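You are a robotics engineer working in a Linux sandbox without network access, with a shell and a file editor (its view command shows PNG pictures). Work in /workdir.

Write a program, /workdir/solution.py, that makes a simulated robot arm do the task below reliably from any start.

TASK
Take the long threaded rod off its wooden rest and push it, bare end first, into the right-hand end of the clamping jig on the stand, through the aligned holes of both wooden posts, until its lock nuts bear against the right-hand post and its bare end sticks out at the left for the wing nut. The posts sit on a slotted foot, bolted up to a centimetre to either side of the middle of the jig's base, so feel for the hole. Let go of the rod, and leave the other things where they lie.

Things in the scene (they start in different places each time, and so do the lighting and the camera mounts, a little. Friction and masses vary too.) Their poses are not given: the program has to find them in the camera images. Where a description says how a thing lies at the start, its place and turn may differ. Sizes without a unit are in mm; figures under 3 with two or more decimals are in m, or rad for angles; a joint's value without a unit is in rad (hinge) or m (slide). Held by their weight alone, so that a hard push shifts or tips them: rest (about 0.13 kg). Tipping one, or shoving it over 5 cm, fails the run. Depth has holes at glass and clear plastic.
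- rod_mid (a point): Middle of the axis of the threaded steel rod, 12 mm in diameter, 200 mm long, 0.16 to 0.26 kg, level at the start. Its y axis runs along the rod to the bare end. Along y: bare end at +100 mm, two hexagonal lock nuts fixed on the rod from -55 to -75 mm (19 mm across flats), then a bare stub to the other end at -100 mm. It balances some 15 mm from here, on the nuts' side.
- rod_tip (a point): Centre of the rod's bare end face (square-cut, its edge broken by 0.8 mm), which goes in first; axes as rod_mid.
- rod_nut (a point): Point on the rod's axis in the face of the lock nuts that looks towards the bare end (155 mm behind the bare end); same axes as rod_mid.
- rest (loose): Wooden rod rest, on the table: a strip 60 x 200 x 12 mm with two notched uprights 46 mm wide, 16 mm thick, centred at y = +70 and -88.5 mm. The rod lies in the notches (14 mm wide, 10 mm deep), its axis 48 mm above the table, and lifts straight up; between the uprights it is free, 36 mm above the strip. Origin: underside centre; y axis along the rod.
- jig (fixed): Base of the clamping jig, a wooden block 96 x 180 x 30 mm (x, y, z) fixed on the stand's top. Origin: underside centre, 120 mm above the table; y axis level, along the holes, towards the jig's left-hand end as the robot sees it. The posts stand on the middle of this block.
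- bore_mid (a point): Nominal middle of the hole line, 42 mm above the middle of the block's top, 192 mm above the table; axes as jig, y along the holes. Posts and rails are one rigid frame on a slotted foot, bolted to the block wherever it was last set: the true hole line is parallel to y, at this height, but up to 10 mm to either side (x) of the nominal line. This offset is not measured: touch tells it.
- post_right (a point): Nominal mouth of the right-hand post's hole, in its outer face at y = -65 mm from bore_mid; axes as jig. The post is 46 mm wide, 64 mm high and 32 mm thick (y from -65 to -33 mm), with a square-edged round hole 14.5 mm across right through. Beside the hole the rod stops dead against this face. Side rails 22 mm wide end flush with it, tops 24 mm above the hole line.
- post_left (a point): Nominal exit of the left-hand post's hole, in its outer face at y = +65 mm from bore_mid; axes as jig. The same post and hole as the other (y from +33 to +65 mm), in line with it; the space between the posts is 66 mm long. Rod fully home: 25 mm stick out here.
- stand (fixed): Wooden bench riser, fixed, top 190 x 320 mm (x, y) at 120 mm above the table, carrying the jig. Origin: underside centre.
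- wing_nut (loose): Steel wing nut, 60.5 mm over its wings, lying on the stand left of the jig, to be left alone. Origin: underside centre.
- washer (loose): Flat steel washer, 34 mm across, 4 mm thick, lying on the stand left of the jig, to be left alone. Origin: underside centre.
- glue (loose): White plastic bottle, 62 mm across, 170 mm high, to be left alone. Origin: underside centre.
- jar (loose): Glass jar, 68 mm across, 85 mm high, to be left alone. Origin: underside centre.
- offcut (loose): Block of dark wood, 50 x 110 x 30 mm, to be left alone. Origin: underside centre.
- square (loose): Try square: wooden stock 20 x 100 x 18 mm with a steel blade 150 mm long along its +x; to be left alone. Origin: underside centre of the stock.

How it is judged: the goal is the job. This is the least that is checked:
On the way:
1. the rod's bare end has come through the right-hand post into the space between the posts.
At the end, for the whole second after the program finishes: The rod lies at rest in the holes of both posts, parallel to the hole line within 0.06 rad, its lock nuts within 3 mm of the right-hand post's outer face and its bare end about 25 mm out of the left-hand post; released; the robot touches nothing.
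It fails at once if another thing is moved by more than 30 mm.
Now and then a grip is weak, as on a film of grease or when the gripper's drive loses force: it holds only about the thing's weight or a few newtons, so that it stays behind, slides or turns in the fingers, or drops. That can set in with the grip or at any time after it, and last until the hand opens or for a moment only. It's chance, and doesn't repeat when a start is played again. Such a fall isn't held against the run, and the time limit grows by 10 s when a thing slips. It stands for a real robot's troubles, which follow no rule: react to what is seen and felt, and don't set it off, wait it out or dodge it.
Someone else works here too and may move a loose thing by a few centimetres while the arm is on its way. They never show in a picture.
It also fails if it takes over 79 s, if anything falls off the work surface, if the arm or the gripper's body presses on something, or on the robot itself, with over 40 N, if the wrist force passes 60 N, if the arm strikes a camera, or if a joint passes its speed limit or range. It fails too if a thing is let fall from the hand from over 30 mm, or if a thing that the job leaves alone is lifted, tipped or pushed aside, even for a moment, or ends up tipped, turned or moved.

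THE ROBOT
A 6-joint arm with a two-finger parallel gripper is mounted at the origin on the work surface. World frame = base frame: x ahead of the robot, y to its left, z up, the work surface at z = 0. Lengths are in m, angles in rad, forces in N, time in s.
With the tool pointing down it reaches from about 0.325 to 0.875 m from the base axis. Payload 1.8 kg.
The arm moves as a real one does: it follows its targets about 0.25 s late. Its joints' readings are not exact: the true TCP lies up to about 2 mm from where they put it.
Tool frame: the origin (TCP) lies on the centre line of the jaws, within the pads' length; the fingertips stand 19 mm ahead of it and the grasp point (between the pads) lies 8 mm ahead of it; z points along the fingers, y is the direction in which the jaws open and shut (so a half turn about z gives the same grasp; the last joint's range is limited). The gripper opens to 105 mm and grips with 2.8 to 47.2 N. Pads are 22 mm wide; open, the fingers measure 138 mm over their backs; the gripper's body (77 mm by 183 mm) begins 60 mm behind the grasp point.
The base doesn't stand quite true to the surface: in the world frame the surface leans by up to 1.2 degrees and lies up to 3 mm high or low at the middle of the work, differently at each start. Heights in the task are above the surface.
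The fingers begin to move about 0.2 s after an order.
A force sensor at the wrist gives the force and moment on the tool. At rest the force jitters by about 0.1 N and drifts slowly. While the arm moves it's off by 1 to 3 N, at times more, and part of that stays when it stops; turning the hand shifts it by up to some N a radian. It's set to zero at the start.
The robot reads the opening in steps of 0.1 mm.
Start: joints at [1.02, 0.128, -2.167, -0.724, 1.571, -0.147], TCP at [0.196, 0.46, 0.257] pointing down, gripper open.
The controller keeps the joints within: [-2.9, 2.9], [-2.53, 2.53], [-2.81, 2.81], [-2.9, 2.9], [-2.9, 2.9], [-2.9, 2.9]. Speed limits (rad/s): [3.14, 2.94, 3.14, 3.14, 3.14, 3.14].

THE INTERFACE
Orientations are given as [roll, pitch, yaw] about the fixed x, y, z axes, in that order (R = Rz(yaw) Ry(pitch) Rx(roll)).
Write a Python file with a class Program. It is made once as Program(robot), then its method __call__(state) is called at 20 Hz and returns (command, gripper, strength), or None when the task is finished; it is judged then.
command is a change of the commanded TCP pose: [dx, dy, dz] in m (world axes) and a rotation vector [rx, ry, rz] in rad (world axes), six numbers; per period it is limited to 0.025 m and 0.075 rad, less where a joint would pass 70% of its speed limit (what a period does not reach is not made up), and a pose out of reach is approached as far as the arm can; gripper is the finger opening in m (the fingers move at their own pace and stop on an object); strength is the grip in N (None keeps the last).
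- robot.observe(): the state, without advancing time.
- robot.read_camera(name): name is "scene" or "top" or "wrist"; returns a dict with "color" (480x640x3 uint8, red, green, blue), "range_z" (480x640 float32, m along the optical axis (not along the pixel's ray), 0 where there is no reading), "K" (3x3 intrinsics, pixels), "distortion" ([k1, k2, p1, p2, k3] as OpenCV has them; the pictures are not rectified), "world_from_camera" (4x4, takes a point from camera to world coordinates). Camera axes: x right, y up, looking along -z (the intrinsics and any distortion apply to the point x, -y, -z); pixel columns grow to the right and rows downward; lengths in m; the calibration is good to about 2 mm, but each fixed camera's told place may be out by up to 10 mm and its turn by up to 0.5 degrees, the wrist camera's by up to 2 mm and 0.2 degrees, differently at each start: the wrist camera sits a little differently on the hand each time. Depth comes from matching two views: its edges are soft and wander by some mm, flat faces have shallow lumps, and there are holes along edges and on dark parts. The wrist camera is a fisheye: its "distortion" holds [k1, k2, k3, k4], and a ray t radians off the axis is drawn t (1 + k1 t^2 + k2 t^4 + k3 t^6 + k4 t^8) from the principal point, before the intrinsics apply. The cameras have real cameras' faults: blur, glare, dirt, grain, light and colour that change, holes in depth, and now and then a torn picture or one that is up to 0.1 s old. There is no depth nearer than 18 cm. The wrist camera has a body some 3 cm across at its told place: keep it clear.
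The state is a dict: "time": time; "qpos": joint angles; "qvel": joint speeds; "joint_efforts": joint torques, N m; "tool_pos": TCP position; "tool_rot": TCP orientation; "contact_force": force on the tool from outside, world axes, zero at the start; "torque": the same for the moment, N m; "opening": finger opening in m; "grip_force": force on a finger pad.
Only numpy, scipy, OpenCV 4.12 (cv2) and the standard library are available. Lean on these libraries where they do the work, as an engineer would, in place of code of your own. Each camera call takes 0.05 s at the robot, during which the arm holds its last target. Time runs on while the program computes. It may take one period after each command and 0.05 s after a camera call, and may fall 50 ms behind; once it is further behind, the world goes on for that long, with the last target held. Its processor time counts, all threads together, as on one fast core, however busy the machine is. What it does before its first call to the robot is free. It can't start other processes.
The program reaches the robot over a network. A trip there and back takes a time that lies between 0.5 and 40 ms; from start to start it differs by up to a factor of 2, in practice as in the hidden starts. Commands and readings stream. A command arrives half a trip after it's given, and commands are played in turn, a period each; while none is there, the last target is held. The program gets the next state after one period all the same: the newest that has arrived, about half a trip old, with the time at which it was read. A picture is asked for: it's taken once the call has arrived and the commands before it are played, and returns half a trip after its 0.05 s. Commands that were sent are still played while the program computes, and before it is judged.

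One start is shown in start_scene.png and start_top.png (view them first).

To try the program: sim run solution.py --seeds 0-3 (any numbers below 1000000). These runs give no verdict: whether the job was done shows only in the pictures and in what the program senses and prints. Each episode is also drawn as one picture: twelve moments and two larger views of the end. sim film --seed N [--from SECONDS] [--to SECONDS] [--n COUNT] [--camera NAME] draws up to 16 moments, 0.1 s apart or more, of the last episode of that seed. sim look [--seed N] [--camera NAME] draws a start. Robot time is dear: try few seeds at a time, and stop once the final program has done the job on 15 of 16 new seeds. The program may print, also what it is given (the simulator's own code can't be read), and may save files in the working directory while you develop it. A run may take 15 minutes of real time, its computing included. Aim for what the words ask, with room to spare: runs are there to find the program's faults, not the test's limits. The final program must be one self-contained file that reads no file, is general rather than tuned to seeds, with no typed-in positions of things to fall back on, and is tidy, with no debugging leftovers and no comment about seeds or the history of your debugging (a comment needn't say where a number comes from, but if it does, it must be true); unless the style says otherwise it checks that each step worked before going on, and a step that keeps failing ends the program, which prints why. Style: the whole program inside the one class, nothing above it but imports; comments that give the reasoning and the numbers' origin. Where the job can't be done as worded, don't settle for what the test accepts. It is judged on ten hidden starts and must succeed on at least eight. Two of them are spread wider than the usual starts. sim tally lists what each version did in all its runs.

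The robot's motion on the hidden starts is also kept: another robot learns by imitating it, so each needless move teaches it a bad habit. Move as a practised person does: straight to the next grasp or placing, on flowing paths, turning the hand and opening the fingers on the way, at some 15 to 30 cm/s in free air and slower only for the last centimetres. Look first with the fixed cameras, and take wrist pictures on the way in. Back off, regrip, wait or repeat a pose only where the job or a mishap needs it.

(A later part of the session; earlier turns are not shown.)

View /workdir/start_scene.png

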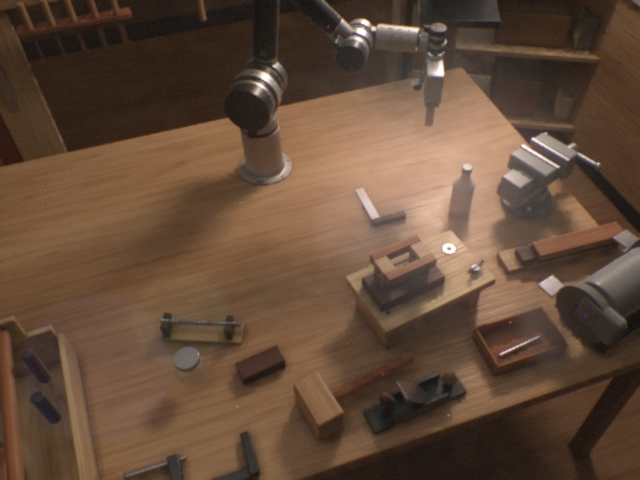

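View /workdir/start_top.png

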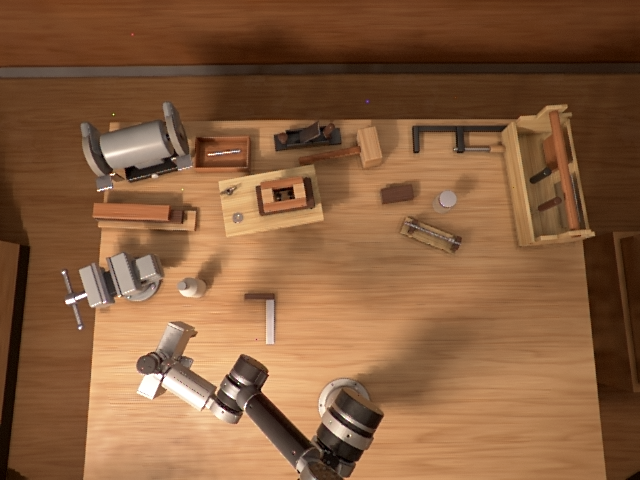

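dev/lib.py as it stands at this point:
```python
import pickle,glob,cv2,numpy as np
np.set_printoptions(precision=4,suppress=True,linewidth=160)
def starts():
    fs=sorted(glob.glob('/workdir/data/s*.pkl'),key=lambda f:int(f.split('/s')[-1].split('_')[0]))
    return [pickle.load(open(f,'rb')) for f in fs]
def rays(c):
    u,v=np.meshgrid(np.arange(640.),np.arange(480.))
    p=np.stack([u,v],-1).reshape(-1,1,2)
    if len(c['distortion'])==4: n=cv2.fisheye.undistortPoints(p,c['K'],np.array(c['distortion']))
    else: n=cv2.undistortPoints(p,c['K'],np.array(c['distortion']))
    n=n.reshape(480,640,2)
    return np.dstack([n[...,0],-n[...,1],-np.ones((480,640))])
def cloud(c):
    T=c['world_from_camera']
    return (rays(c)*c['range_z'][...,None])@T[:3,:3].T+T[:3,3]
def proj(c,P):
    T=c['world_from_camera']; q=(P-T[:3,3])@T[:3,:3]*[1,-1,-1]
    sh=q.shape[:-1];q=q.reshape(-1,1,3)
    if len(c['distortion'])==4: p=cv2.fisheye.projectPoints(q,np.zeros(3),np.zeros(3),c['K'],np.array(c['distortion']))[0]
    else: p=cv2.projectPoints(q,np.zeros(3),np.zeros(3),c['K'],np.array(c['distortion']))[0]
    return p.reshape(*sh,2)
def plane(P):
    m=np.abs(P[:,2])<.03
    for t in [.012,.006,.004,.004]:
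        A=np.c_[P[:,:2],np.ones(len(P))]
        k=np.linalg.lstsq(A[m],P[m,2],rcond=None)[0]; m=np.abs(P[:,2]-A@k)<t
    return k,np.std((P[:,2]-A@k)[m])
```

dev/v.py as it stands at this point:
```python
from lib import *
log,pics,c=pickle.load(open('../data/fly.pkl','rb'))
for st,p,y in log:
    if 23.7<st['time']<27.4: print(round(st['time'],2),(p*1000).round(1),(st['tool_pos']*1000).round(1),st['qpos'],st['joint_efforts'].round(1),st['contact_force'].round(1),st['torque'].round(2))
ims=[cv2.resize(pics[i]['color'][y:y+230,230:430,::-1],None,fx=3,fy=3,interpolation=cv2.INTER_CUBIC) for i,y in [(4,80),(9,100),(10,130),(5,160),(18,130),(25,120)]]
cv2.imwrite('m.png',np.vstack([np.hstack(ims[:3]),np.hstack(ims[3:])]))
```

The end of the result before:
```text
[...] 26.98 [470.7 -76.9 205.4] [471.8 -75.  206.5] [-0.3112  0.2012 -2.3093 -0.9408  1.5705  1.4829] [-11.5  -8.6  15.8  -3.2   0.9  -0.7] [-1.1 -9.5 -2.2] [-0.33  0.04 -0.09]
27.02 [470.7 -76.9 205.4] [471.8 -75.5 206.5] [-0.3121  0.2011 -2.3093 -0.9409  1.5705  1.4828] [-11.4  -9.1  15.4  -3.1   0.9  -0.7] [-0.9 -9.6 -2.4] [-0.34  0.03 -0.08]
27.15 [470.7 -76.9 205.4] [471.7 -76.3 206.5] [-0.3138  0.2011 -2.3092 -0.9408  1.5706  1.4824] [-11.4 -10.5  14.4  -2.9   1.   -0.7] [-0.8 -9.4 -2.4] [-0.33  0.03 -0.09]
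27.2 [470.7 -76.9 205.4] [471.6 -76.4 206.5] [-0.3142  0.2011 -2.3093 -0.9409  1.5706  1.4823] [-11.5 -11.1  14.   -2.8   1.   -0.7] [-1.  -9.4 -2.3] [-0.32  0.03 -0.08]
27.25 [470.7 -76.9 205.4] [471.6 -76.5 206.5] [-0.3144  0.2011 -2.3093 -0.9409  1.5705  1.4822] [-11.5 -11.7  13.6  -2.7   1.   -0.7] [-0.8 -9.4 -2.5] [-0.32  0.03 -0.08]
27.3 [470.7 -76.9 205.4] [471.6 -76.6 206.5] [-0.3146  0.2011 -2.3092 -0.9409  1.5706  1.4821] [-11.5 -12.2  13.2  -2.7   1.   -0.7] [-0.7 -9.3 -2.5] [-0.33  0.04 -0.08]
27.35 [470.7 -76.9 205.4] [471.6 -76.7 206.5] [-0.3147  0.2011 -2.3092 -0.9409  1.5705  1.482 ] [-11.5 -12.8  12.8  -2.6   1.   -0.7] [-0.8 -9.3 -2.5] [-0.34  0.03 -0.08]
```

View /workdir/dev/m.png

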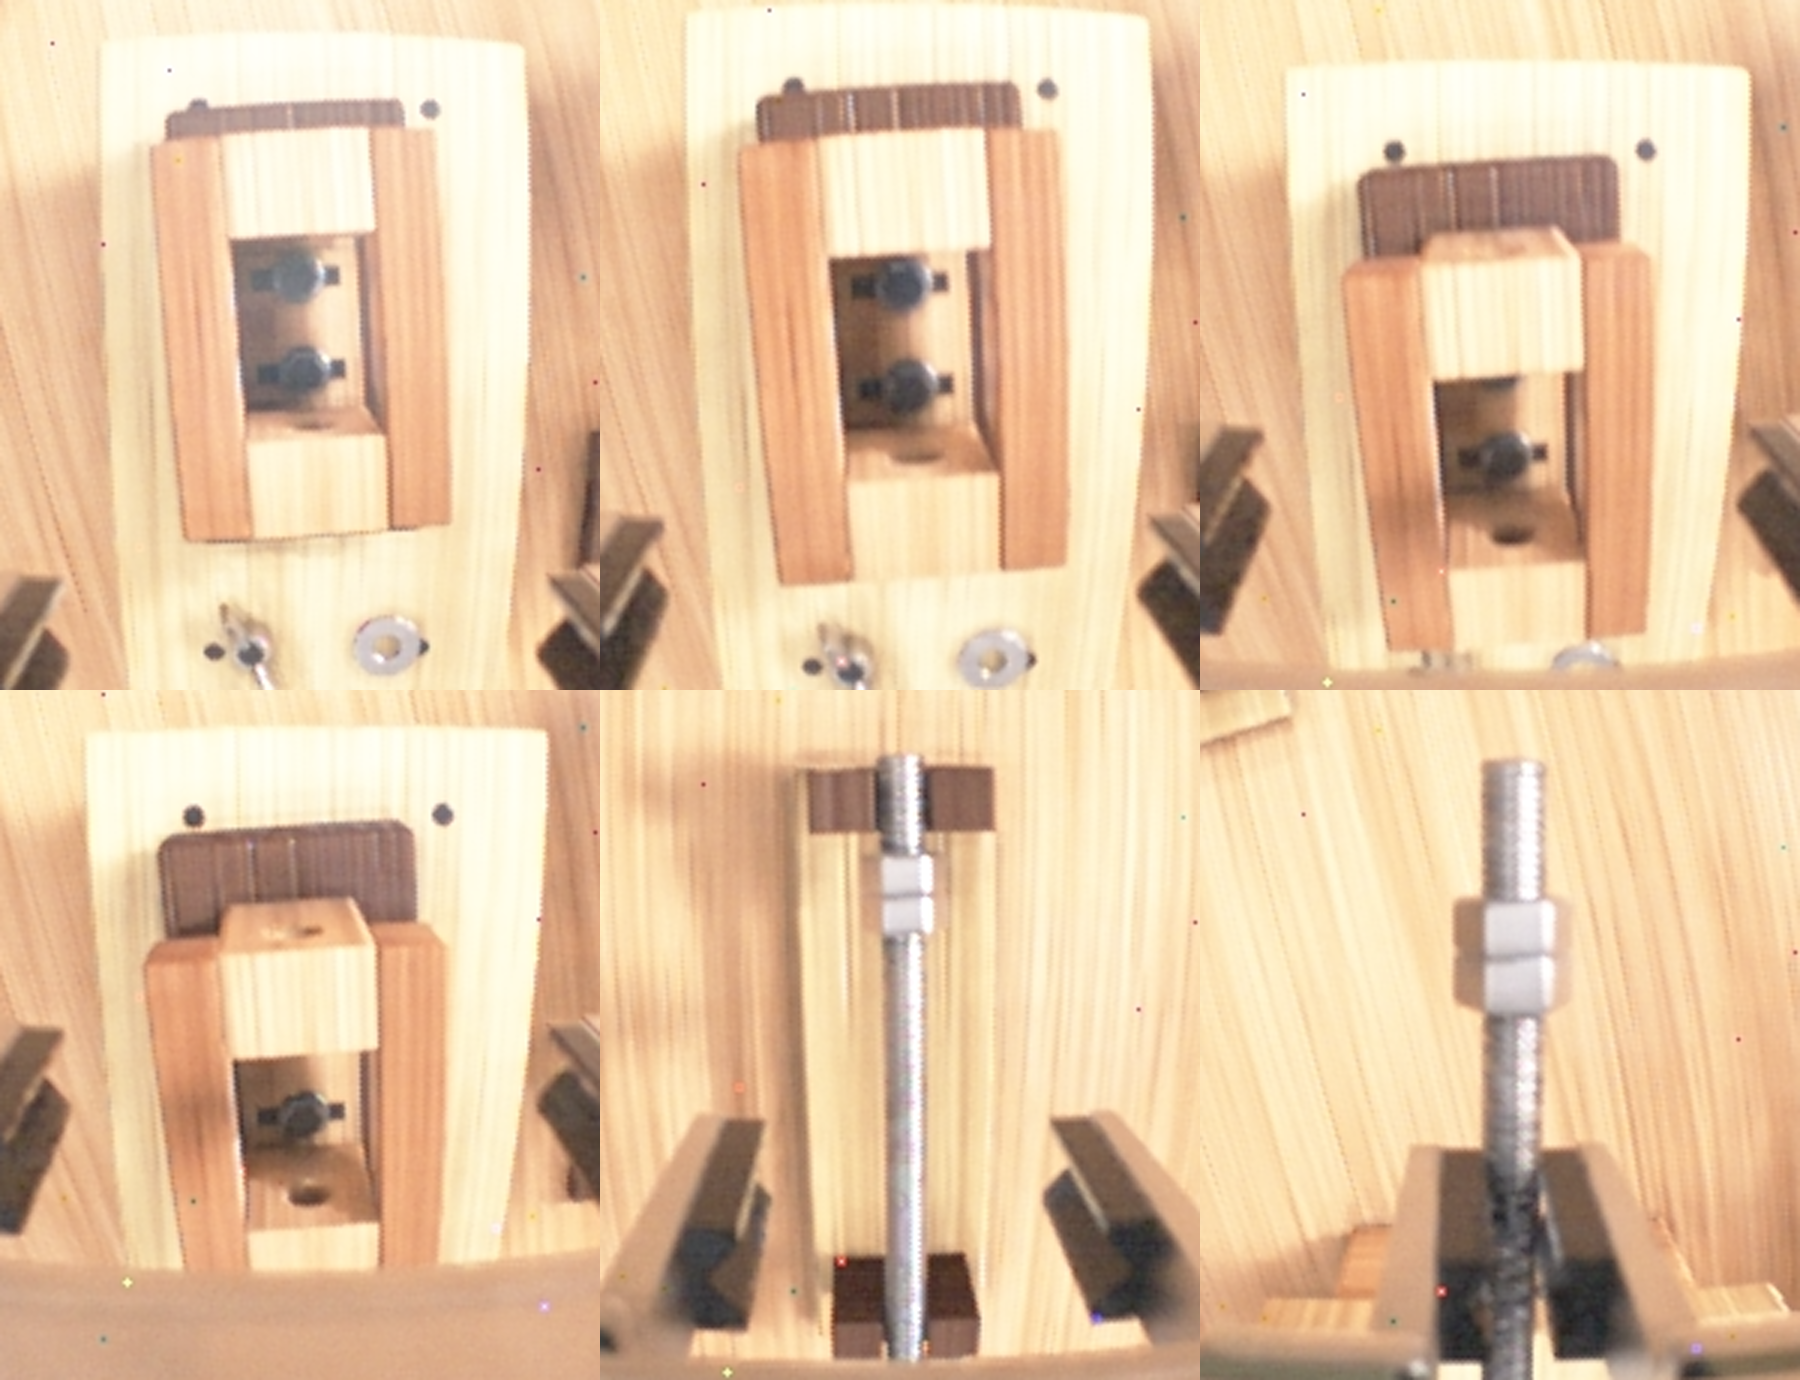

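```bash
cd /workdir/dev; cat > v.py <<'E'
from lib import *
from scipy.spatial.transform import Rotation as Ro
from scipy.optimize import least_squares
log,pics,c=pickle.load(open('../data/fly.pkl','rb'))
def frame(x,y,a,k):
    n=np.array([-k[0],-k[1],1]);n/=np.linalg.norm(n);u=np.array([np.cos(a),np.sin(a),0]);u[2]=k[:2]@u[:2];u/=np.linalg.norm(u)
    return np.c_[np.cross(u,n),u,n]
ims=[]
for i,p in enumerate(pics):
    st=p['st'];R=Ro.from_euler('xyz',st['tool_rot']).as_matrix();T=p['world_from_camera']
    P=cloud(p);ok=(p['range_z']>0)&(np.linalg.norm(P[...,:2]-T[:2,3],axis=-1)<.4)&(P[...,0]<.85)
    k,s=plane(P[ok][::5]);h=P[...,2]-P[...,:2]@k[:2]-k[2]
    d=np.linalg.norm(P[...,:2]-c['jig'],axis=-1)
    out=[]
    for H,r in[(.12,.2),(.15,.12),(.215,.08)]:
        m=cv2.erode((ok&(d<r)&(abs(h-H)<.005)).astype(np.uint8),np.ones((5,5)))>0
        out.append(round(np.median(h[m])*1000,1) if m.sum()>50 else 0)
    print(i,p['tag'],'cam in tool',((T[:3,3]-st['tool_pos'])@R*1000).round(1),'camz',T[2,3].round(3),'tilt',k[:2],'z@jig',(k@[*c['jig'],1]*1000).round(1),'z@rod',(k@[*c['rod'][2:],1]*1000).round(1),round(s*1e3,2),out)
    if i in(4,9,17,18,19,25):
        hh=(h-(.19 if i<10 else -.005))/(.035 if i<10 else .065)
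        im=cv2.applyColorMap(np.clip(hh*255,0,255).astype(np.uint8),cv2.COLORMAP_JET);im[p['range_z']==0]=0
        ims.append(cv2.resize(im[100:350,220:440],None,fx=2.6,fy=2.6,interpolation=0))
cv2.imwrite('m.png',np.vstack([np.hstack(ims[:3]),np.hstack(ims[3:])]))
print(R.T@T[:3,:3])
E
python3 v.py
```

View /workdir/dev/m.png

```text
0 in cam in tool [  74.7  -17.6 -133.5] camz 0.402 tilt [-0.0061  0.0144] z@jig 0.6 z@rod -6.0 0.94 [np.float64(120.0), 0, 0]
1 in cam in tool [  66.8  -22.6 -134.2] camz 0.421 tilt [-0.0038  0.0164] z@jig 1.5 z@rod -5.9 0.99 [np.float64(120.0), np.float64(149.8), np.float64(215.9)]
2 in cam in tool [  64.7  -11.1 -132.9] camz 0.451 tilt [-0.0005  0.0159] z@jig 2.8 z@rod -4.3 1.06 [np.float64(120.0), np.float64(149.8), np.float64(215.3)]
3 in cam in tool [  72.7   -8.5 -134. ] camz 0.468 tilt [0.0003 0.0147] z@jig 3.1 z@rod -3.4 1.11 [np.float64(120.0), np.float64(149.8), np.float64(215.3)]
4 still0 cam in tool [  74.4   -9.4 -134.4] camz 0.465 tilt [0.0004 0.0146] z@jig 3.1 z@rod -3.4 1.09 [np.float64(120.0), np.float64(149.9), np.float64(215.3)]
5 still1 cam in tool [  74.4   -9.5 -134.4] camz 0.435 tilt [0.0013 0.0148] z@jig 3.6 z@rod -2.9 1.02 [np.float64(119.9), np.float64(149.8), np.float64(215.4)]
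6 pass cam in tool [  75.3   -9.5 -134.3] camz 0.435 tilt [0.     0.0145] z@jig 2.7 z@rod -3.7 1.04 [np.float64(120.0), np.float64(149.7), np.float64(215.3)]
7 pass cam in tool [  70.1   -9.7 -135.1] camz 0.435 tilt [0.0001 0.0145] z@jig 2.8 z@rod -3.7 1.05 [np.float64(120.0), np.float64(149.8), np.float64(215.3)]
8 pass cam in tool [  66.6   -9.3 -134.6] camz 0.435 tilt [0.0002 0.0146] z@jig 3.0 z@rod -3.5 1.05 [np.float64(120.0), 0, np.float64(215.3)]
9 pass cam in tool [  64.6   -9.4 -134.7] camz 0.435 tilt [0.0006 0.0146] z@jig 3.2 z@rod -3.3 1.05 [np.float64(119.9), np.float64(149.8), np.float64(215.3)]
10 pass cam in tool [  63.4   -9.4 -134.6] camz 0.436 tilt [0.0011 0.0147] z@jig 3.5 z@rod -3.0 1.03 [np.float64(120.0), np.float64(149.8), np.float64(215.3)]
11 pass cam in tool [  63.5   -9.4 -134.5] camz 0.436 tilt [0.0017 0.0146] z@jig 3.8 z@rod -2.6 1.02 [np.float64(120.0), np.float64(149.8), np.float64(215.2)]
12 pass cam in tool [  65.4   -9.4 -134.4] camz 0.436 tilt [0.0022 0.0146] z@jig 4.1 z@rod -2.3 1.03 [np.float64(119.9), np.float64(149.7), 0]
13 pass cam in tool [  67.9   -9.4 -134.4] camz 0.436 tilt [0.0026 0.0145] z@jig 4.3 z@rod -2.0 1.04 [np.float64(119.9), np.float64(149.7), 0]
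14 rod cam in tool [  69.4   -5.2 -137.4] camz 0.427 tilt [0.003  0.0144] z@jig 4.5 z@rod -1.8 1.01 [np.float64(120.0), 0, 0]
15 rod cam in tool [  64.    -3.  -141.1] camz 0.375 tilt [0.0035 0.0143] z@jig 4.2 z@rod -2.0 0.92 [0, 0, 0]
16 rod cam in tool [  68.7   -6.7 -138.3] camz 0.315 tilt [0.0038 0.0144] z@jig 4.1 z@rod -2.2 0.84 [0, 0, 0]
17 still2 cam in tool [  74.4   -9.5 -134.5] camz 0.306 tilt [0.0039 0.0144] z@jig 4.1 z@rod -2.2 0.82 [0, 0, 0]
18 still3 cam in tool [  74.5   -9.5 -134.6] camz 0.245 tilt [0.0039 0.0144] z@jig 3.9 z@rod -2.4 0.77 [0, 0, 0]
19 still4 cam in tool [  74.4   -9.5 -134.5] camz 0.19 tilt [0.0039 0.0143] z@jig 3.7 z@rod -2.5 0.65 [0, 0, 0]
20 grip cam in tool [  74.4   -9.4 -134.3] camz 0.19 tilt [0.0039 0.0144] z@jig 3.8 z@rod -2.5 0.65 [0, 0, 0]
21 lift cam in tool [  74.4   -9.4 -125.7] camz 0.214 tilt [0.0038 0.0146] z@jig 3.9 z@rod -2.5 0.7 [0, 0, 0]
22 lift cam in tool [  74.5   -9.5 -117.2] camz 0.308 tilt [0.0039 0.0144] z@jig 4.1 z@rod -2.2 0.83 [0, 0, 0]
23 carry cam in tool [  85.1  -14.2 -134.3] camz 0.34 tilt [0.0038 0.0144] z@jig 4.2 z@rod -2.1 0.87 [0, 0, 0]
24 carry cam in tool [  80.6  -13.5 -134.4] camz 0.342 tilt [0.0029 0.0145] z@jig 4.1 z@rod -2.3 0.87 [0, 0, 0]
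25 pre cam in tool [  74.5   -9.4 -134.4] camz 0.341 tilt [0.0027 0.0146] z@jig 4.1 z@rod -2.3 0.87 [0, 0, 0]
26 touch cam in tool [  74.4   -9.4 -134.4] camz 0.341 tilt [0.0024 0.0145] z@jig 3.9 z@rod -2.5 0.87 [np.float64(120.0), 0, 0]
27 weak cam in tool [  74.1   -9.5 -134.4] camz 0.341 tilt [0.0025 0.0146] z@jig 3.9 z@rod -2.5 0.87 [np.float64(119.9), 0, 0]
28 weak cam in tool [  74.4   -9.4 -134.3] camz 0.341 tilt [0.0024 0.0145] z@jig 3.9 z@rod -2.5 0.87 [np.float64(119.8), 0, 0]
29 weak cam in tool [  74.4   -9.4 -134.4] camz 0.341 tilt [0.0024 0.0146] z@jig 3.9 z@rod -2.5 0.87 [np.float64(119.9), 0, 0]
[[ 0.0007  0.9627  0.2705]
 [ 1.     -0.0005 -0.0008]
 [-0.0006  0.2705 -0.9627]]
```

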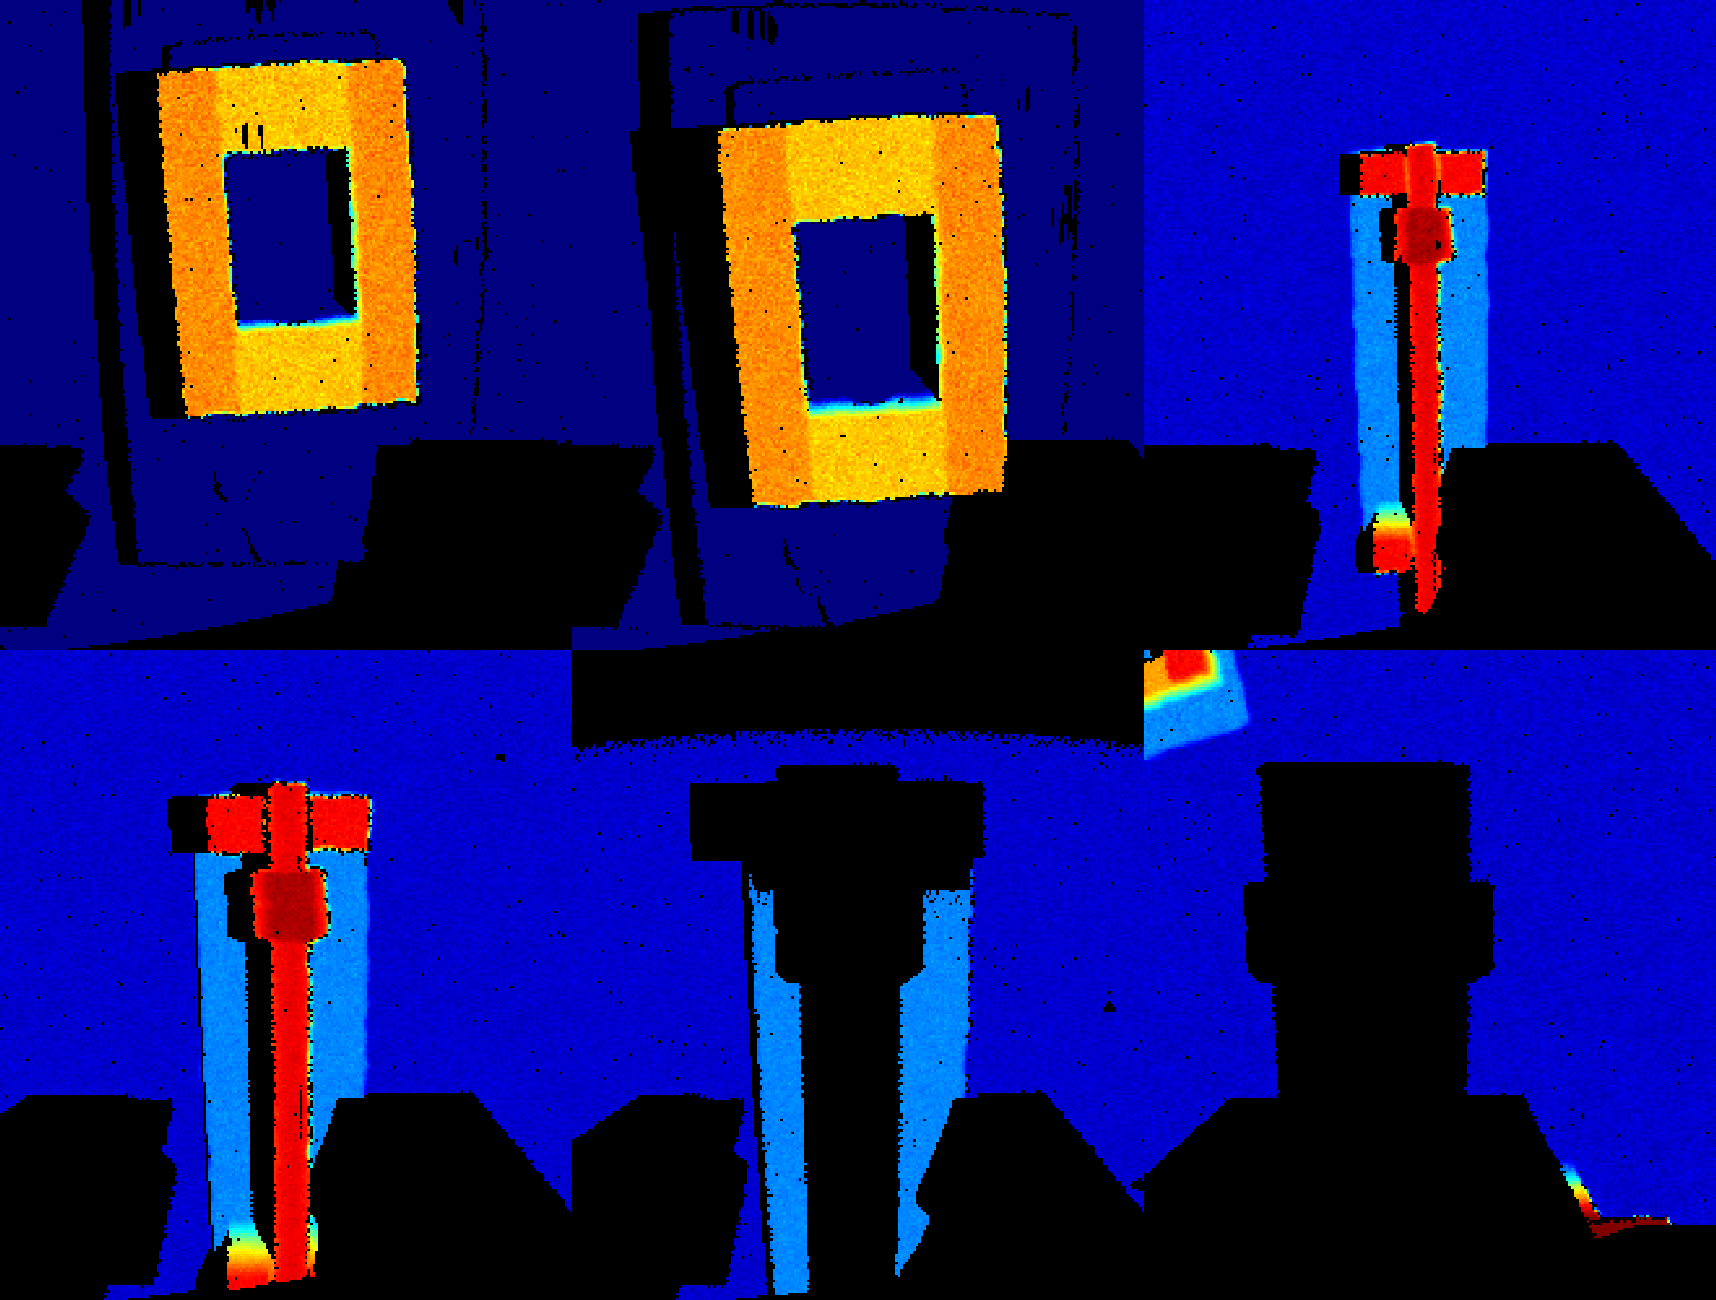

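```bash
cd /workdir; cat > solution.py <<'E'
import cv2
import numpy as np
from scipy.interpolate import CubicHermiteSpline
from scipy.optimize import least_squares
from scipy.spatial.transform import Rotation


class Program:
    PERIOD = 0.05
    LAG = 0.25
    UP = np.array([0.0, 0.0, 1.0])
    TOOL_IN_ROD = np.array([[0.0, -1, 0], [-1, 0, 0], [0, 0, -1]])
    GRASP_Y = -0.020
    GRASP_AHEAD = 0.008
    GRIP = 42.0

    def __init__(self, robot):
        cv2.setNumThreads(1)
        self.robot = robot
        self.rays = {}
        self.aim = None
        self.velocity = np.zeros(6)
        self.trim = np.zeros(3)
        self.owed = 0.0
        self.opening = 0.105
        self.watch = None
        self.forces = []
        self.jig_views = []
        self.job = self.run()

    def __call__(self, state):
        self.sense(state)
        try:
            if self.watch:
                self.watch()
            next(self.job)
        except StopIteration:
            return None
        except RuntimeError as reason:
            print("Stopped:", reason)
            return None
        return self.command(), self.opening, self.GRIP

    # ---------------------------------------------------------------- motion
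    def sense(self, state):
        self.state, self.now = state, state["time"]
        self.pos = np.array(state["tool_pos"])
        self.rot = Rotation.from_euler("xyz", state["tool_rot"]).as_matrix()
        self.forces = self.forces[-7:] + [np.array(state["contact_force"])]
        if self.aim is None:
            self.aim = np.r_[self.pos, state["tool_rot"][2], 0, 0]
            self.sent_pos, self.sent_rot = self.pos.copy(), self.rotation(self.aim)

    def command(self):
        step = self.aim[:3] + self.trim - self.sent_pos
        turn = Rotation.from_matrix(self.rotation(self.aim) @ self.sent_rot.T).as_rotvec()
        share = 1 / max(1, np.linalg.norm(step) / 0.024, np.linalg.norm(turn) / 0.074)
        self.sent_pos = self.sent_pos + share * step
        self.sent_rot = Rotation.from_rotvec(share * turn).as_matrix() @ self.sent_rot
        return share * np.r_[step, turn]

    @staticmethod
    def rotation(pose):
        lean = Rotation.from_rotvec([pose[4], pose[5], 0])
        return (lean * Rotation.from_euler("xyz", [np.pi, 0, pose[3]])).as_matrix()

    def pose(self, pos, rot):
        axis = np.cross(self.UP, -rot[:, 2])
        size = np.linalg.norm(axis)
        lean = axis * np.arctan2(size, -rot[2, 2]) / max(size, 1e-9)
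        x = Rotation.from_rotvec(-lean).apply(rot[:, 0])
        base = np.arctan2(pos[1], pos[0]) - np.arcsin(0.074 / np.hypot(*pos[:2]))
        last_joint = (base - np.arctan2(x[1], x[0]) + np.pi) % (2 * np.pi) - np.pi
        return np.r_[pos, base - np.clip(last_joint, -2.8, 2.8), lean[:2]]

    def tick(self):
        extra = min(self.owed, self.PERIOD / 2)
        self.owed -= extra
        return self.PERIOD + extra

    def duration(self, goal, end_velocity, speed):
        T = np.arange(0.15, 7, self.PERIOD)[:, None, None]
        s = np.linspace(0, 1, 11)[:, None]
        mean = (goal - self.aim) / T
        v = (6 * s * (1 - s) * mean + (1 - s) * (1 - 3 * s) * self.velocity
             + s * (3 * s - 2) * end_velocity)
        a = np.diff(v, axis=1) * 10 / T
        load = np.max([np.linalg.norm(v[..., :3], axis=2).max(1) / speed,
                       np.linalg.norm(v[..., 3:], axis=2).max(1) / 1.45,
                       np.linalg.norm(a[..., :3], axis=2).max(1) / 0.9,
                       np.linalg.norm(a[..., 3:], axis=2).max(1) / 5.0], axis=0)
        return T[np.argmax(load <= max(1.0, 1.05 * load.min())), 0, 0]

    def glide(self, goal, end_velocity=(0, 0, 0), speed=0.30, until=None):
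        end_velocity = np.r_[end_velocity, 0, 0, 0]
        target, left = None, 0.0
        while target is None or left > 0:
            if until and until():
                return False
            new = goal() if callable(goal) else goal
            if target is None or np.linalg.norm(new[:3] - target[:3]) > 0.004:
                left = max(left, self.duration(new, end_velocity, speed))
            target, dt = new, self.tick()
            if left < dt + 0.01:
                self.aim, self.velocity = target + end_velocity * (dt - left), end_velocity
                left = 0
            else:
                curve = CubicHermiteSpline([0, left], [self.aim, target], [self.velocity, end_velocity])
                self.aim, self.velocity, left = curve(dt), curve(dt, 1), left - dt
            yield
        return True

    def wait(self, done, limit):
        self.velocity, self.owed, end = np.zeros(6), 0.0, self.now + limit
        while not done():
            if self.now > end:
                return False
            yield
        return True

    # ---------------------------------------------------------------- vision
    def look(self, name):
        view = self.robot.read_camera(name)
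        view["name"], view["distortion"] = name, np.array(view["distortion"], float)
        if name not in self.rays:
            grid = np.dstack(np.meshgrid(np.arange(0, 640.0, 2), np.arange(0, 480.0, 2)))
            lens = cv2.fisheye if name == "wrist" else cv2
            flat = lens.undistortPoints(grid.reshape(-1, 1, 2), view["K"], view["distortion"])
            flat = flat.reshape(240, 320, 2)
            self.rays[name] = np.dstack([flat[..., 0], -flat[..., 1], -np.ones((240, 320))])
        self.owed = self.PERIOD
        return view

    def cloud(self, view, step):
        depth, T = view["range_z"][::2 * step, ::2 * step], view["world_from_camera"]
        seen = depth > 0
        return (self.rays[view["name"]][::step, ::step][seen] * depth[seen, None]) @ T[:3, :3].T + T[:3, 3]

    @staticmethod
    def sample(view, points, colour=False):
        T = view["world_from_camera"]
        local = (points - T[:3, 3]) @ T[:3, :3] * [1, -1, -1]
        ahead = np.maximum(local[..., 2], 1e-3)
        x, y = local[..., 0] / ahead, local[..., 1] / ahead
        k, r2 = view["distortion"], x * x + y * y + 1e-12
        if view["name"] == "wrist":
            r = np.sqrt(r2)
            t = np.arctan(r)
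            scale = t * np.polyval([k[3], k[2], k[1], k[0], 1], t * t) / r
            u, v = x * scale, y * scale
        else:
            scale = np.polyval([k[4], k[1], k[0], 1], np.minimum(r2, 1.5))
            u = x * scale + 2 * k[2] * x * y + k[3] * (r2 + 2 * x * x)
            v = y * scale + 2 * k[3] * x * y + k[2] * (r2 + 2 * y * y)
        K = view["K"]
        u, v = (K[0, 0] * u + K[0, 2]).astype(np.float32), (K[1, 1] * v + K[1, 2]).astype(np.float32)
        if colour:
            return cv2.remap(view["color"], u, v, cv2.INTER_LINEAR).astype(np.float32)
        depth = cv2.remap(view["range_z"], u, v, cv2.INTER_NEAREST)
        return np.where(depth > 0, (T[2, 3] - points[..., 2]) * (1 - depth / ahead), np.nan)

    def table(self, view, centre, reach):
        points = self.cloud(view, 3)
        points = points[np.linalg.norm(points[:, :2] - centre[:2], axis=1) < reach]
        rows = np.c_[points[:, :2], np.ones(len(points))]
        on = np.abs(points[:, 2]) < 0.035
        for band in (0.015, 0.008, 0.005, 0.003):
            if on.sum() < 200:
                return None
            plane = np.linalg.lstsq(rows[on], points[on, 2], rcond=None)[0]
            on = np.abs(points[:, 2] - rows @ plane) < band
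        return plane

    @staticmethod
    def frame(plane, xy, heading, height):
        z = np.r_[-plane[:2], 1.0]
        y = np.array([np.cos(heading), np.sin(heading), 0])
        y[2] = plane[:2] @ y[:2]
        y, z = y / np.linalg.norm(y), z / np.linalg.norm(z)
        T = np.eye(4)
        T[:3] = np.c_[np.cross(y, z), y, z, [xy[0], xy[1], plane @ [xy[0], xy[1], 1] + height]]
        return T

    @staticmethod
    def at(T, x=0.0, y=0.0, z=0.0):
        return np.stack(np.broadcast_arrays(x, y, z), -1) @ T[:3, :3].T + T[:3, 3]

    @staticmethod
    def shifted(T, x=0.0, y=0.0, z=0.0, turn=0.0):
        c, s = np.cos(turn), np.sin(turn)
        return T @ np.array([[c, -s, 0, x], [s, c, 0, y], [0, 0, 1, z], [0, 0, 0, 1]])

    @staticmethod
    def heading(T):
        return np.arctan2(T[1, 1], T[0, 1])

    @staticmethod
    def grid(half_x, half_y, cell):
        nx, ny = round(half_x / cell), round(half_y / cell)
        return np.meshgrid(np.arange(-nx, nx + 1) * cell, np.arange(-ny, ny + 1) * cell)

    @staticmethod
    def box(x, y, half_x, mid_y, half_y, cell):
        return (np.clip((half_x - np.abs(x)) / cell + 0.5, 0, 1)
                * np.clip((half_y - np.abs(y - mid_y)) / cell + 0.5, 0, 1))

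    def match(self, picture, cell, shape, half, turns):
        x, y = self.grid(*half, cell)
        found = []
        for turn in turns:
            c, s = np.cos(turn), np.sin(turn)
            template = shape(c * x + s * y, c * y - s * x, cell).astype(np.float32)
            score = cv2.matchTemplate(picture.astype(np.float32), template, cv2.TM_CCORR)
            _, best, _, (col, row) = cv2.minMaxLoc(score)
            rows, cols = score.shape
            found.append((best / np.abs(template).sum(), (col - (cols - 1) / 2) * cell,
                          (row - (rows - 1) / 2) * cell, turn))
        return max(found)

    def frame_shape(self, x, y, cell):
        wood = self.box(x, y, 0.045, 0, 0.065, cell) - self.box(x, y, 0.023, 0, 0.033, cell)
        return 2 * wood - self.box(x, y, 0.060, 0, 0.080, cell)

    def rest_shape(self, x, y, cell):
        solid = np.max([self.box(x, y, 0.006, 0, 0.100, cell),
                        self.box(x, y, 0.0105, -0.065, 0.010, cell),
                        self.box(x, y, 0.023, 0.070, 0.008, cell),
                        self.box(x, y, 0.023, -0.0885, 0.008, cell)], axis=0)
        return 1.4 * solid - 0.4 * self.box(x, y, 0.032, 0, 0.112, cell)

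    def level_map(self, view, T, half, cell, band):
        above = self.sample(view, self.at(T, *self.grid(*half, cell)))
        return np.nan_to_num(np.clip(2 - 2 * np.abs(above) / band, -1, 1))

    def survey(self, name):
        view = self.look(name)
        plane = self.table(view, np.array([0.45, 0.0]), 0.5)
        if plane is None:
            return False
        area = self.frame(plane, (0.60, 0.0), np.pi / 2, 0.0)
        half, cell = (0.42, 0.70), 0.005
        top = self.level_map(view, self.shifted(area, z=0.215), half, cell, 0.020)
        jig = self.match(top, cell, self.frame_shape, (0.095, 0.095), np.radians(np.arange(-45, 46, 5)))
        rods = self.level_map(view, self.shifted(area, z=0.050), half, cell, 0.022)
        rod = self.match(rods, cell, self.rest_shape, (0.115, 0.115), np.radians(np.arange(0, 360, 6)))
        self.note("survey", name, jig, rod)
        self.jig = self.shifted(area, jig[1], jig[2], 0.192, jig[3])
        self.rod = self.shifted(area, rod[1], rod[2], 0.048, rod[3])
        return jig[0] > 0.5 and rod[0] > 0.4

    def note(self, *what):
        pass

    def edge(self, view, T, x, y, across_x):
        across, along = np.arange(-14, 15) * 0.00025, np.linspace(-0.004, 0.004, 9)[:, None]
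        dx, dy = (across, along) if across_x else (along, across)
        points = self.at(T, x[:, None, None] + dx, y[:, None, None] + dy)
        profile = self.sample(view, points.reshape(-1, 29, 3), colour=True).reshape(-1, 9, 29, 3).mean(1)
        slope = np.linalg.norm(profile[:, 4:] - profile[:, :-4], axis=2)
        peak = slope.max(1, keepdims=True)
        weight = np.maximum(slope - 0.7 * peak, 0) + 1e-9
        inside = np.abs(slope.argmax(1) - 12) < 11
        return weight @ across[2:-2] / weight.sum(1), inside & (peak[:, 0] > 8)

    def measure_jig(self, view):
        plane = self.table(view, self.jig[:3, 3], 0.4)
        if plane is None:
            return None
        top = self.frame(plane, self.jig[:2, 3], self.heading(self.jig), 0.216)
        seen = self.level_map(view, top, (0.10, 0.13), 0.002, 0.010)
        score, x, y, turn = self.match(seen, 0.002, self.frame_shape, (0.07, 0.09),
                                       np.radians(np.arange(-7.5, 8, 1.5)))
        if score < 0.5:
            return None
        top = self.shifted(top, x, y, 0, turn)
        rail_x, rail_y = (a.ravel() for a in np.meshgrid([-0.045, -0.023, 0.023, 0.045], np.linspace(-0.056, 0.056, 13)))
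        end_x, end_y = (a.ravel() for a in np.meshgrid([-0.037, -0.031, 0.031, 0.037], [-0.065, 0.065]))
        post_x, post_y = (a.ravel() for a in np.meshgrid([-0.012, 0, 0.012], [-0.033, 0.033]))
        end_x, end_y = np.r_[end_x, post_x], np.r_[end_y, post_y]
        for _ in range(2):
            off_x, use_x = self.edge(view, top, rail_x, rail_y, True)
            off_y, use_y = self.edge(view, top, end_x, end_y, False)
            rails = self.sample(view, self.at(top, np.sign(rail_x) * 0.034, rail_y)[None])[0]
            use_x &= np.abs(rails) < 0.004
            if use_x.sum() < 20:
                return None
            def misfit(p):
                return np.r_[(off_x - p[0] + p[2] * rail_y - p[3] * np.sign(rail_x) * (np.abs(rail_x) > 0.03)
                              - p[4] * np.sign(rail_x) * (np.abs(rail_x) < 0.03))[use_x],
                             (off_y - p[1] - p[2] * end_x)[use_y], 0.3 * p[[1, 3, 4]]] * 1000
            fit = least_squares(misfit, np.zeros(5), loss="soft_l1", f_scale=0.2, x_scale=[1e-3, 1e-3, 1e-2, 1e-3, 1e-3], max_nfev=10)
            top = self.shifted(top, fit.x[0], fit.x[1], 0, fit.x[2])
        rise = np.nanmedian(rails)
        self.note("jig", score, use_x.sum(), use_y.sum(), np.median(np.abs(fit.fun)), fit.x[3:] * 1000, rise * 1000, top[:3, 3], self.heading(top), plane)
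        return self.shifted(top, z=rise - 0.024)

    def watch_jig(self):
        along = (self.pos - self.jig[:3, 3]) @ self.jig[:3, 1]
        if along < self.next_look:
            self.next_look = along - 0.03
            found = self.measure_jig(self.look("wrist"))
            if found is not None:
                self.jig_views.append(found)
            if self.next_look < -0.02:
                self.settle_jig()
                self.watch, self.next_look = self.watch_rod, self.now + 0.3

    def settle_jig(self):
        if not self.jig_views:
            return
        views = np.array(self.jig_views)
        base = views[-1]
        local = np.linalg.inv(base) @ views
        self.jig = self.shifted(base, *np.median(local[:, :3, 3], axis=0), np.median(local[:, 1, 0]))

    def measure_rod(self, view):
        plane = self.table(view, self.rod[:3, 3], 0.3)
        if plane is None:
            return None
        top = self.frame(plane, self.rod[:2, 3], self.heading(self.rod), 0.052)
        for half, cell, turns in (((0.15, 0.20), 0.004, np.arange(-24, 25, 3)), ((0.05, 0.13), 0.001, np.arange(-2, 2.1, 0.5))):
            seen = self.level_map(view, top, half, cell, 0.012)
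            size = (0.08, 0.12) if cell > 0.002 else (0.04, 0.118)
            score, x, y, turn = self.match(seen, cell, self.rest_shape, size, np.radians(turns))
            top = self.shifted(top, x, y, 0, turn)
        self.note("rod", score, top[:3, 3], self.heading(top), plane)
        return self.shifted(top, z=-0.004) if score > 0.45 else None

    def watch_rod(self):
        offset = self.pos - self.rod[:3, 3]
        if self.now >= self.next_look and np.hypot(*offset[:2]) < 0.16 and offset[2] > 0.072:
            self.next_look = self.now + 0.25
            found = self.measure_rod(self.look("wrist"))
            if found is not None:
                self.rod = found

    def measure_held(self, view):
        T = view["world_from_camera"]
        rod = np.eye(4)
        rod[:3, :3], rod[:3, 3] = self.held_rot, self.held_pos
        view = dict(view, world_from_camera=self.mount)
        x, y = self.grid(0.020, 0.075, 0.00025)
        y = y - 0.075
        points = self.at(rod, x, y)
        hole = np.isnan(self.sample(view, points))
        colour = self.sample(view, points, colour=True)
        self.note("held", hole, colour)

    # ------------------------------------------------------------------ job
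    def hand_at(self, T, y, z=0.0):
        return self.pose(self.at(T, 0, y, z + self.GRASP_AHEAD), T[:3, :3] @ self.TOOL_IN_ROD)

    def holding(self, T, depth):
        rot = T[:3, :3] @ self.held_rot.T
        return self.pose(self.at(T, 0, depth - 0.165) - rot @ self.held_pos, rot)

    def tip(self):
        tip = self.pos + self.rot @ (self.held_pos + 0.100 * self.held_rot[:, 1])
        return (tip - self.at(self.jig, y=-0.065)) @ self.jig[:3, :3]

    def run(self):
        if not (self.survey("top") or self.survey("scene")):
            raise RuntimeError("not found")
        view = self.look("wrist")
        tool = np.eye(4)
        tool[:3, :3], tool[:3, 3] = self.rot, self.pos
        self.mount = np.linalg.inv(tool) @ view["world_from_camera"]
        yield
        self.opening = 0.075
        along = -0.20 * self.jig[:3, 1]
        yield from self.glide(self.hand_at(self.jig, 0.10, 0.112), along)
        self.watch, self.next_look = self.watch_jig, 0.11
        yield from self.glide(self.hand_at(self.jig, -0.05, 0.112), along, 0.22)
        yield from self.glide(lambda: self.hand_at(self.rod, self.GRASP_Y, 0.065), -0.11 * self.UP)
        self.opening = 0.040
        yield from self.glide(lambda: self.hand_at(self.rod, self.GRASP_Y), speed=0.14)
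        self.watch = None
        yield from self.wait(lambda: abs(self.pos[2] - self.aim[2]) < 0.006, 0.5)
        self.opening = 0.0
        yield from self.wait(lambda: self.state["grip_force"] > 0.7 * self.GRIP, 1.0)
        self.held_pos = (self.rod[:3, 3] - self.pos) @ self.rot
        pitch = np.arcsin(self.rod[:3, 1] @ self.rot[:, 2])
        self.held_rot = Rotation.from_rotvec([0, pitch, 0]).as_matrix() @ self.TOOL_IN_ROD.T
        self.note("grip", self.held_pos, pitch)
        yield from self.glide(self.aim + np.r_[0.06 * self.rod[:3, 2], 0, 0, 0], 0.2 * self.UP)
        self.next_look = self.now + 0.2
        self.watch = self.watch_held
        u = self.jig[:3, 1]
        yield from self.glide(lambda: self.holding(self.jig, -0.055), 0.10 * u)
        self.watch = None
        ok = yield from self.thread()
        if not ok:
            raise RuntimeError("blocked")
        yield from self.push_home()

    def watch_held(self):
        if self.now >= self.next_look:
            self.next_look = self.now + 0.4
            self.measure_held(self.look("wrist"))

    def advance(self, goal):
        depth = (self.aim[:3] - self.holding(self.jig, 0)[:3]) @ self.jig[:3, 1]
        speed = np.linalg.norm(self.velocity[:3])
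        zero = None
        while True:
            tip = self.tip()
            if zero is None and tip[1] > -0.006:
                zero = np.mean(self.forces[-4:], axis=0)
            force = np.zeros(3) if zero is None else (self.forces[-1] - zero) @ self.jig[:3, :3]
            self.note("adv", depth, tip, force, self.give, self.trim)
            if force[1] < -8:
                return False
            if depth >= goal and tip[1] > goal - 0.002:
                return True
            limit = 0.10
            for face in (0.0, 0.098):
                if tip[1] < face + 0.003:
                    limit = min(limit, np.sqrt(0.016 ** 2 + 2 * 0.2 * max(0, face - 0.007 - depth)))
            speed = min(limit, speed + 0.02)
            depth = min(goal, depth + speed * self.PERIOD)
            side = force * [1, 0, 1]
            size = np.linalg.norm(side)
            if size > 2.0:
                self.give = np.clip(self.give + side * min(size - 2.0, 5) / size * 0.00006, -0.003, 0.003)
            elif speed < 0.04 and tip[1] < 0:
                self.trim += 0.08 * self.jig[:3, :3] @ ((self.give - tip) * [1, 0, 1])
            self.aim = self.holding(self.shifted(self.jig, *self.give), depth)
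            self.velocity = np.r_[speed * self.jig[:3, 1], 0, 0, 0]
            yield

    def thread(self):
        self.give = np.zeros(3)
        return (yield from self.advance(0.106))

    def push_home(self):
        u = self.jig[:3, 1]
        self.opening = 0.034
        yield from self.wait(lambda: self.state["opening"] > 0.014, 1.0)
        depth = self.tip()[1]
        line = self.shifted(self.jig, *self.give)
        grasp_y = self.held_pos[0]
        back = self.holding(line, depth - 0.090 - grasp_y)
        yield from self.glide(back, speed=0.2)
        yield from self.wait(lambda: (self.pos - back[:3]) @ u < 0.010, 1.0)
        self.opening = 0.015
        yield from self.wait(lambda: self.state["opening"] < 0.019, 1.0)
        zero = np.mean(self.forces[-3:], axis=0)
        home = 0.155 - 0.086 - grasp_y
        hit = lambda: (self.forces[-1] - zero) @ u < -7
        yield from self.glide(self.holding(line, home - 0.004), 0.015 * u, 0.10, until=hit)
        yield from self.glide(self.holding(line, home + 0.012), 0.015 * u, 0.0155, until=hit)
        self.note("home", self.tip()[1] - home, hit())
        self.opening = 0.04
        self.velocity = np.zeros(6)
        yield from self.glide(self.aim + np.r_[-0.03 * u + 0.07 * self.UP, 0, 0, 0], speed=0.2)
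        yield from self.wait(lambda: False, 0.2)
E
cat > dev/logged.py <<'E'
import sys,pickle,time,os;sys.path.insert(0,'/workdir')
import numpy as np, solution
np.set_printoptions(precision=4,suppress=True,linewidth=160)
class Tap:
    def __init__(s,r,o): s.r,s.o=r,o
    def observe(s): return s.r.observe()
    def read_camera(s,n):
        v=s.r.read_camera(n);s.o.pics.append((s.o.now,n,v));return v
class Program(solution.Program):
    def __init__(s,robot):
        s.pics=[];s.log=[];s.notes=[];super().__init__(Tap(robot,s))
    def note(s,*w):
        s.notes.append((s.now,)+tuple(np.copy(x) if isinstance(x,np.ndarray) else x for x in w))
        if w[0] not in('adv','held'): print(round(s.now,2),*[np.round(x,4) if not isinstance(x,str) else x for x in w])
    def __call__(s,st):
        t=time.process_time()
        try: o=super().__call__(st)
        except Exception:
            import traceback;traceback.print_exc(file=sys.stdout);o=None
        s.log.append((st,s.aim.copy(),s.trim.copy(),s.opening,time.process_time()-t))
        if o is None:
            f='/workdir/data/r%d.pkl'%(time.time()*100%1e8);print(f)
            pickle.dump(dict(log=s.log,pics=s.pics,notes=s.notes,jig=s.jig,rod=s.rod,mount=getattr(s,'mount',None)),open(f,'wb'))
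        return o
E
cat > dev/off.py <<'E'
from lib import *
import sys,time;sys.path.insert(0,'/workdir')
import solution
class R:
    def read_camera(s,n): return dict(s.d[n])
r=R();p=solution.Program(r);p.note=lambda *w:print(*[np.round(x,4) if not isinstance(x,str) else x for x in w])
for r.d in starts():
    for n in['top','scene']:
        p.rays={};t=time.time();p.survey(n);print('   ',round(time.time()-t,2),end='')
log,pics,c=pickle.load(open('../data/fly.pkl','rb'))
r.d=starts()[0];p.survey('top')
for i in range(3,13):
    r.d={'wrist':pics[i]};t=time.time();p.measure_jig(p.look('wrist'));print(i,round(time.time()-t,3))
for i in range(13,19):
    r.d={'wrist':pics[i]};t=time.time();p.measure_rod(p.look('wrist'));print(i,round(time.time()-t,3))
E
cd dev; OMP_NUM_THREADS=1 python3 off.py
```

```text
survey top [ 0.9167 -0.09    0.105  -0.1745] [ 0.8103 -0.055  -0.345   0.    ]
    0.09survey scene [ 0.6532 -0.09    0.105  -0.1745] [ 0.8094 -0.065  -0.345   0.    ]
    0.07survey top [ 0.8658  0.06    0.085  -0.3491] [ 0.81 -0.12 -0.3   0.  ]
    0.06survey scene [ 0.6938  0.055   0.09   -0.2618] [ 0.8138 -0.13   -0.29    0.    ]
    0.06survey top [0.8763 0.025  0.04   0.    ] [ 0.8237 -0.185  -0.245   0.1047]
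    0.07survey scene [0.6941 0.035  0.04   0.    ] [ 0.7399 -0.175  -0.245   0.1047]
    0.06survey top [ 0.9177 -0.105   0.09    0.1745] [ 0.8268 -0.035  -0.35    0.    ]
    0.07survey scene [ 0.6545 -0.08    0.075   0.1745] [ 0.7877 -0.025  -0.37    0.    ]
    0.06survey top [ 0.8575 -0.03    0.24   -0.2618] [ 0.787  -0.035  -0.34    0.3142]
    0.08survey scene [ 0.6334 -0.025   0.235  -0.1745] [ 0.8162 -0.03   -0.34    0.4189]
    0.07survey top [ 0.8627 -0.095   0.05   -0.0873] [ 0.8479 -0.02   -0.26    0.8378]
    0.06survey scene [ 0.6868 -0.08    0.05    0.    ] [ 0.824  -0.01   -0.26    0.8378]
    0.06survey top [ 0.8869 -0.05    0.265  -0.1745] [ 0.7966 -0.05   -0.315   0.8378]
    0.06survey scene [ 0.6099 -0.045   0.255  -0.2618] [ 0.7776 -0.04   -0.325   0.8378]
    0.06survey top [ 0.8693 -0.065   0.095   0.    ] [ 0.8126 -0.095  -0.41    6.0737]
    0.07survey scene [ 0.671 -0.06   0.1    0.   ] [ 0.8469 -0.105  -0.4     6.0737]
    0.06survey top [0.9039 0.     0.075  0.0873] [ 0.8517 -0.11   -0.27    0.2094]
    0.06survey scene [0.7198 0.025  0.07   0.    ] [ 0.797  -0.09   -0.27    0.2094]
    0.06survey top [0.8855 0.055  0.115  0.    ] [ 0.8032 -0.055  -0.155   0.8378]
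    0.08survey scene [ 0.7311  0.075   0.12   -0.0873] [ 0.7441 -0.04   -0.15    0.8378]
    0.08survey top [ 0.8807 -0.09    0.      0.2618] [ 0.847  -0.065  -0.39    0.6283]
    0.08survey scene [ 0.6985 -0.09    0.      0.1745] [ 0.816  -0.07   -0.385   0.6283]
    0.06survey top [ 0.8819  0.005   0.16   -0.2618] [ 0.8068 -0.065  -0.37    5.4454]
    0.06survey scene [ 0.6604  0.015   0.15   -0.3491] [ 0.8275 -0.06   -0.38    5.4454]
    0.06survey top [ 0.9167 -0.09    0.105  -0.1745] [ 0.8103 -0.055  -0.345   0.    ]
jig 0.8243 48 13 0.565 [-0.5856 -1.269 ] -0.042 [0.5061 0.1026 0.2192] 1.4202 [0.0004 0.0148 0.0015]
3 0.025
jig 0.829 50 13 0.4674 [-0.5058 -0.8393] -0.3795 [0.5059 0.102  0.2192] 1.4195 [0.0005 0.0148 0.0014]
4 0.019
jig 0.5081 39 5 0.3937 [-0.6112 -1.523 ] -0.2014 [0.5054 0.0992 0.2196] 1.4199 [0.0014 0.0146 0.0015]
5 0.02
jig 0.7963 50 14 0.5804 [-0.8428 -0.5082] -0.3335 [0.5061 0.1028 0.2188] 1.4218 [0.0001 0.0144 0.0013]
6 0.018
jig 0.8 52 14 0.5998 [-0.9049 -0.4656] -0.2411 [0.506  0.1022 0.2188] 1.4193 [-0.      0.0147  0.0013]
7 0.018
jig 0.8149 52 14 0.585 [-1.039  -0.6323] -0.1386 [0.5055 0.101  0.219 ] 1.4165 [0.0004 0.0149 0.0013]
8 0.02
jig 0.778 52 13 0.5779 [-0.5057 -0.6581] -0.0291 [0.5056 0.1011 0.2192] 1.4165 [0.0008 0.0147 0.0013]
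9 0.019
jig 0.6385 46 12 0.312 [-0.5534 -1.5733] -0.4688 [0.5058 0.101  0.2195] 1.4181 [0.0009 0.0148 0.0016]
10 0.019
11 0.01
12 0.01
rod 0.8794 [ 0.5421 -0.3466  0.0499] 1.597 [0.0027 0.0145 0.0015]
13 0.029
rod 0.8759 [ 0.5429 -0.3477  0.0501] 1.5883 [0.0032 0.0145 0.0014]
14 0.028
rod 0.8651 [ 0.542  -0.3496  0.0499] 1.597 [0.0036 0.0142 0.0009]
15 0.028
rod 0.7969 [ 0.542  -0.3496  0.0497] 1.597 [0.0038 0.0142 0.0007]
16 0.028
rod 0.7254 [ 0.542  -0.3496  0.0497] 1.597 [0.004  0.0141 0.0005]
17 0.028
rod 0.5775 [ 0.5419 -0.3506  0.0495] 1.5883 [0.0039 0.014  0.0003]
18 0.029
```

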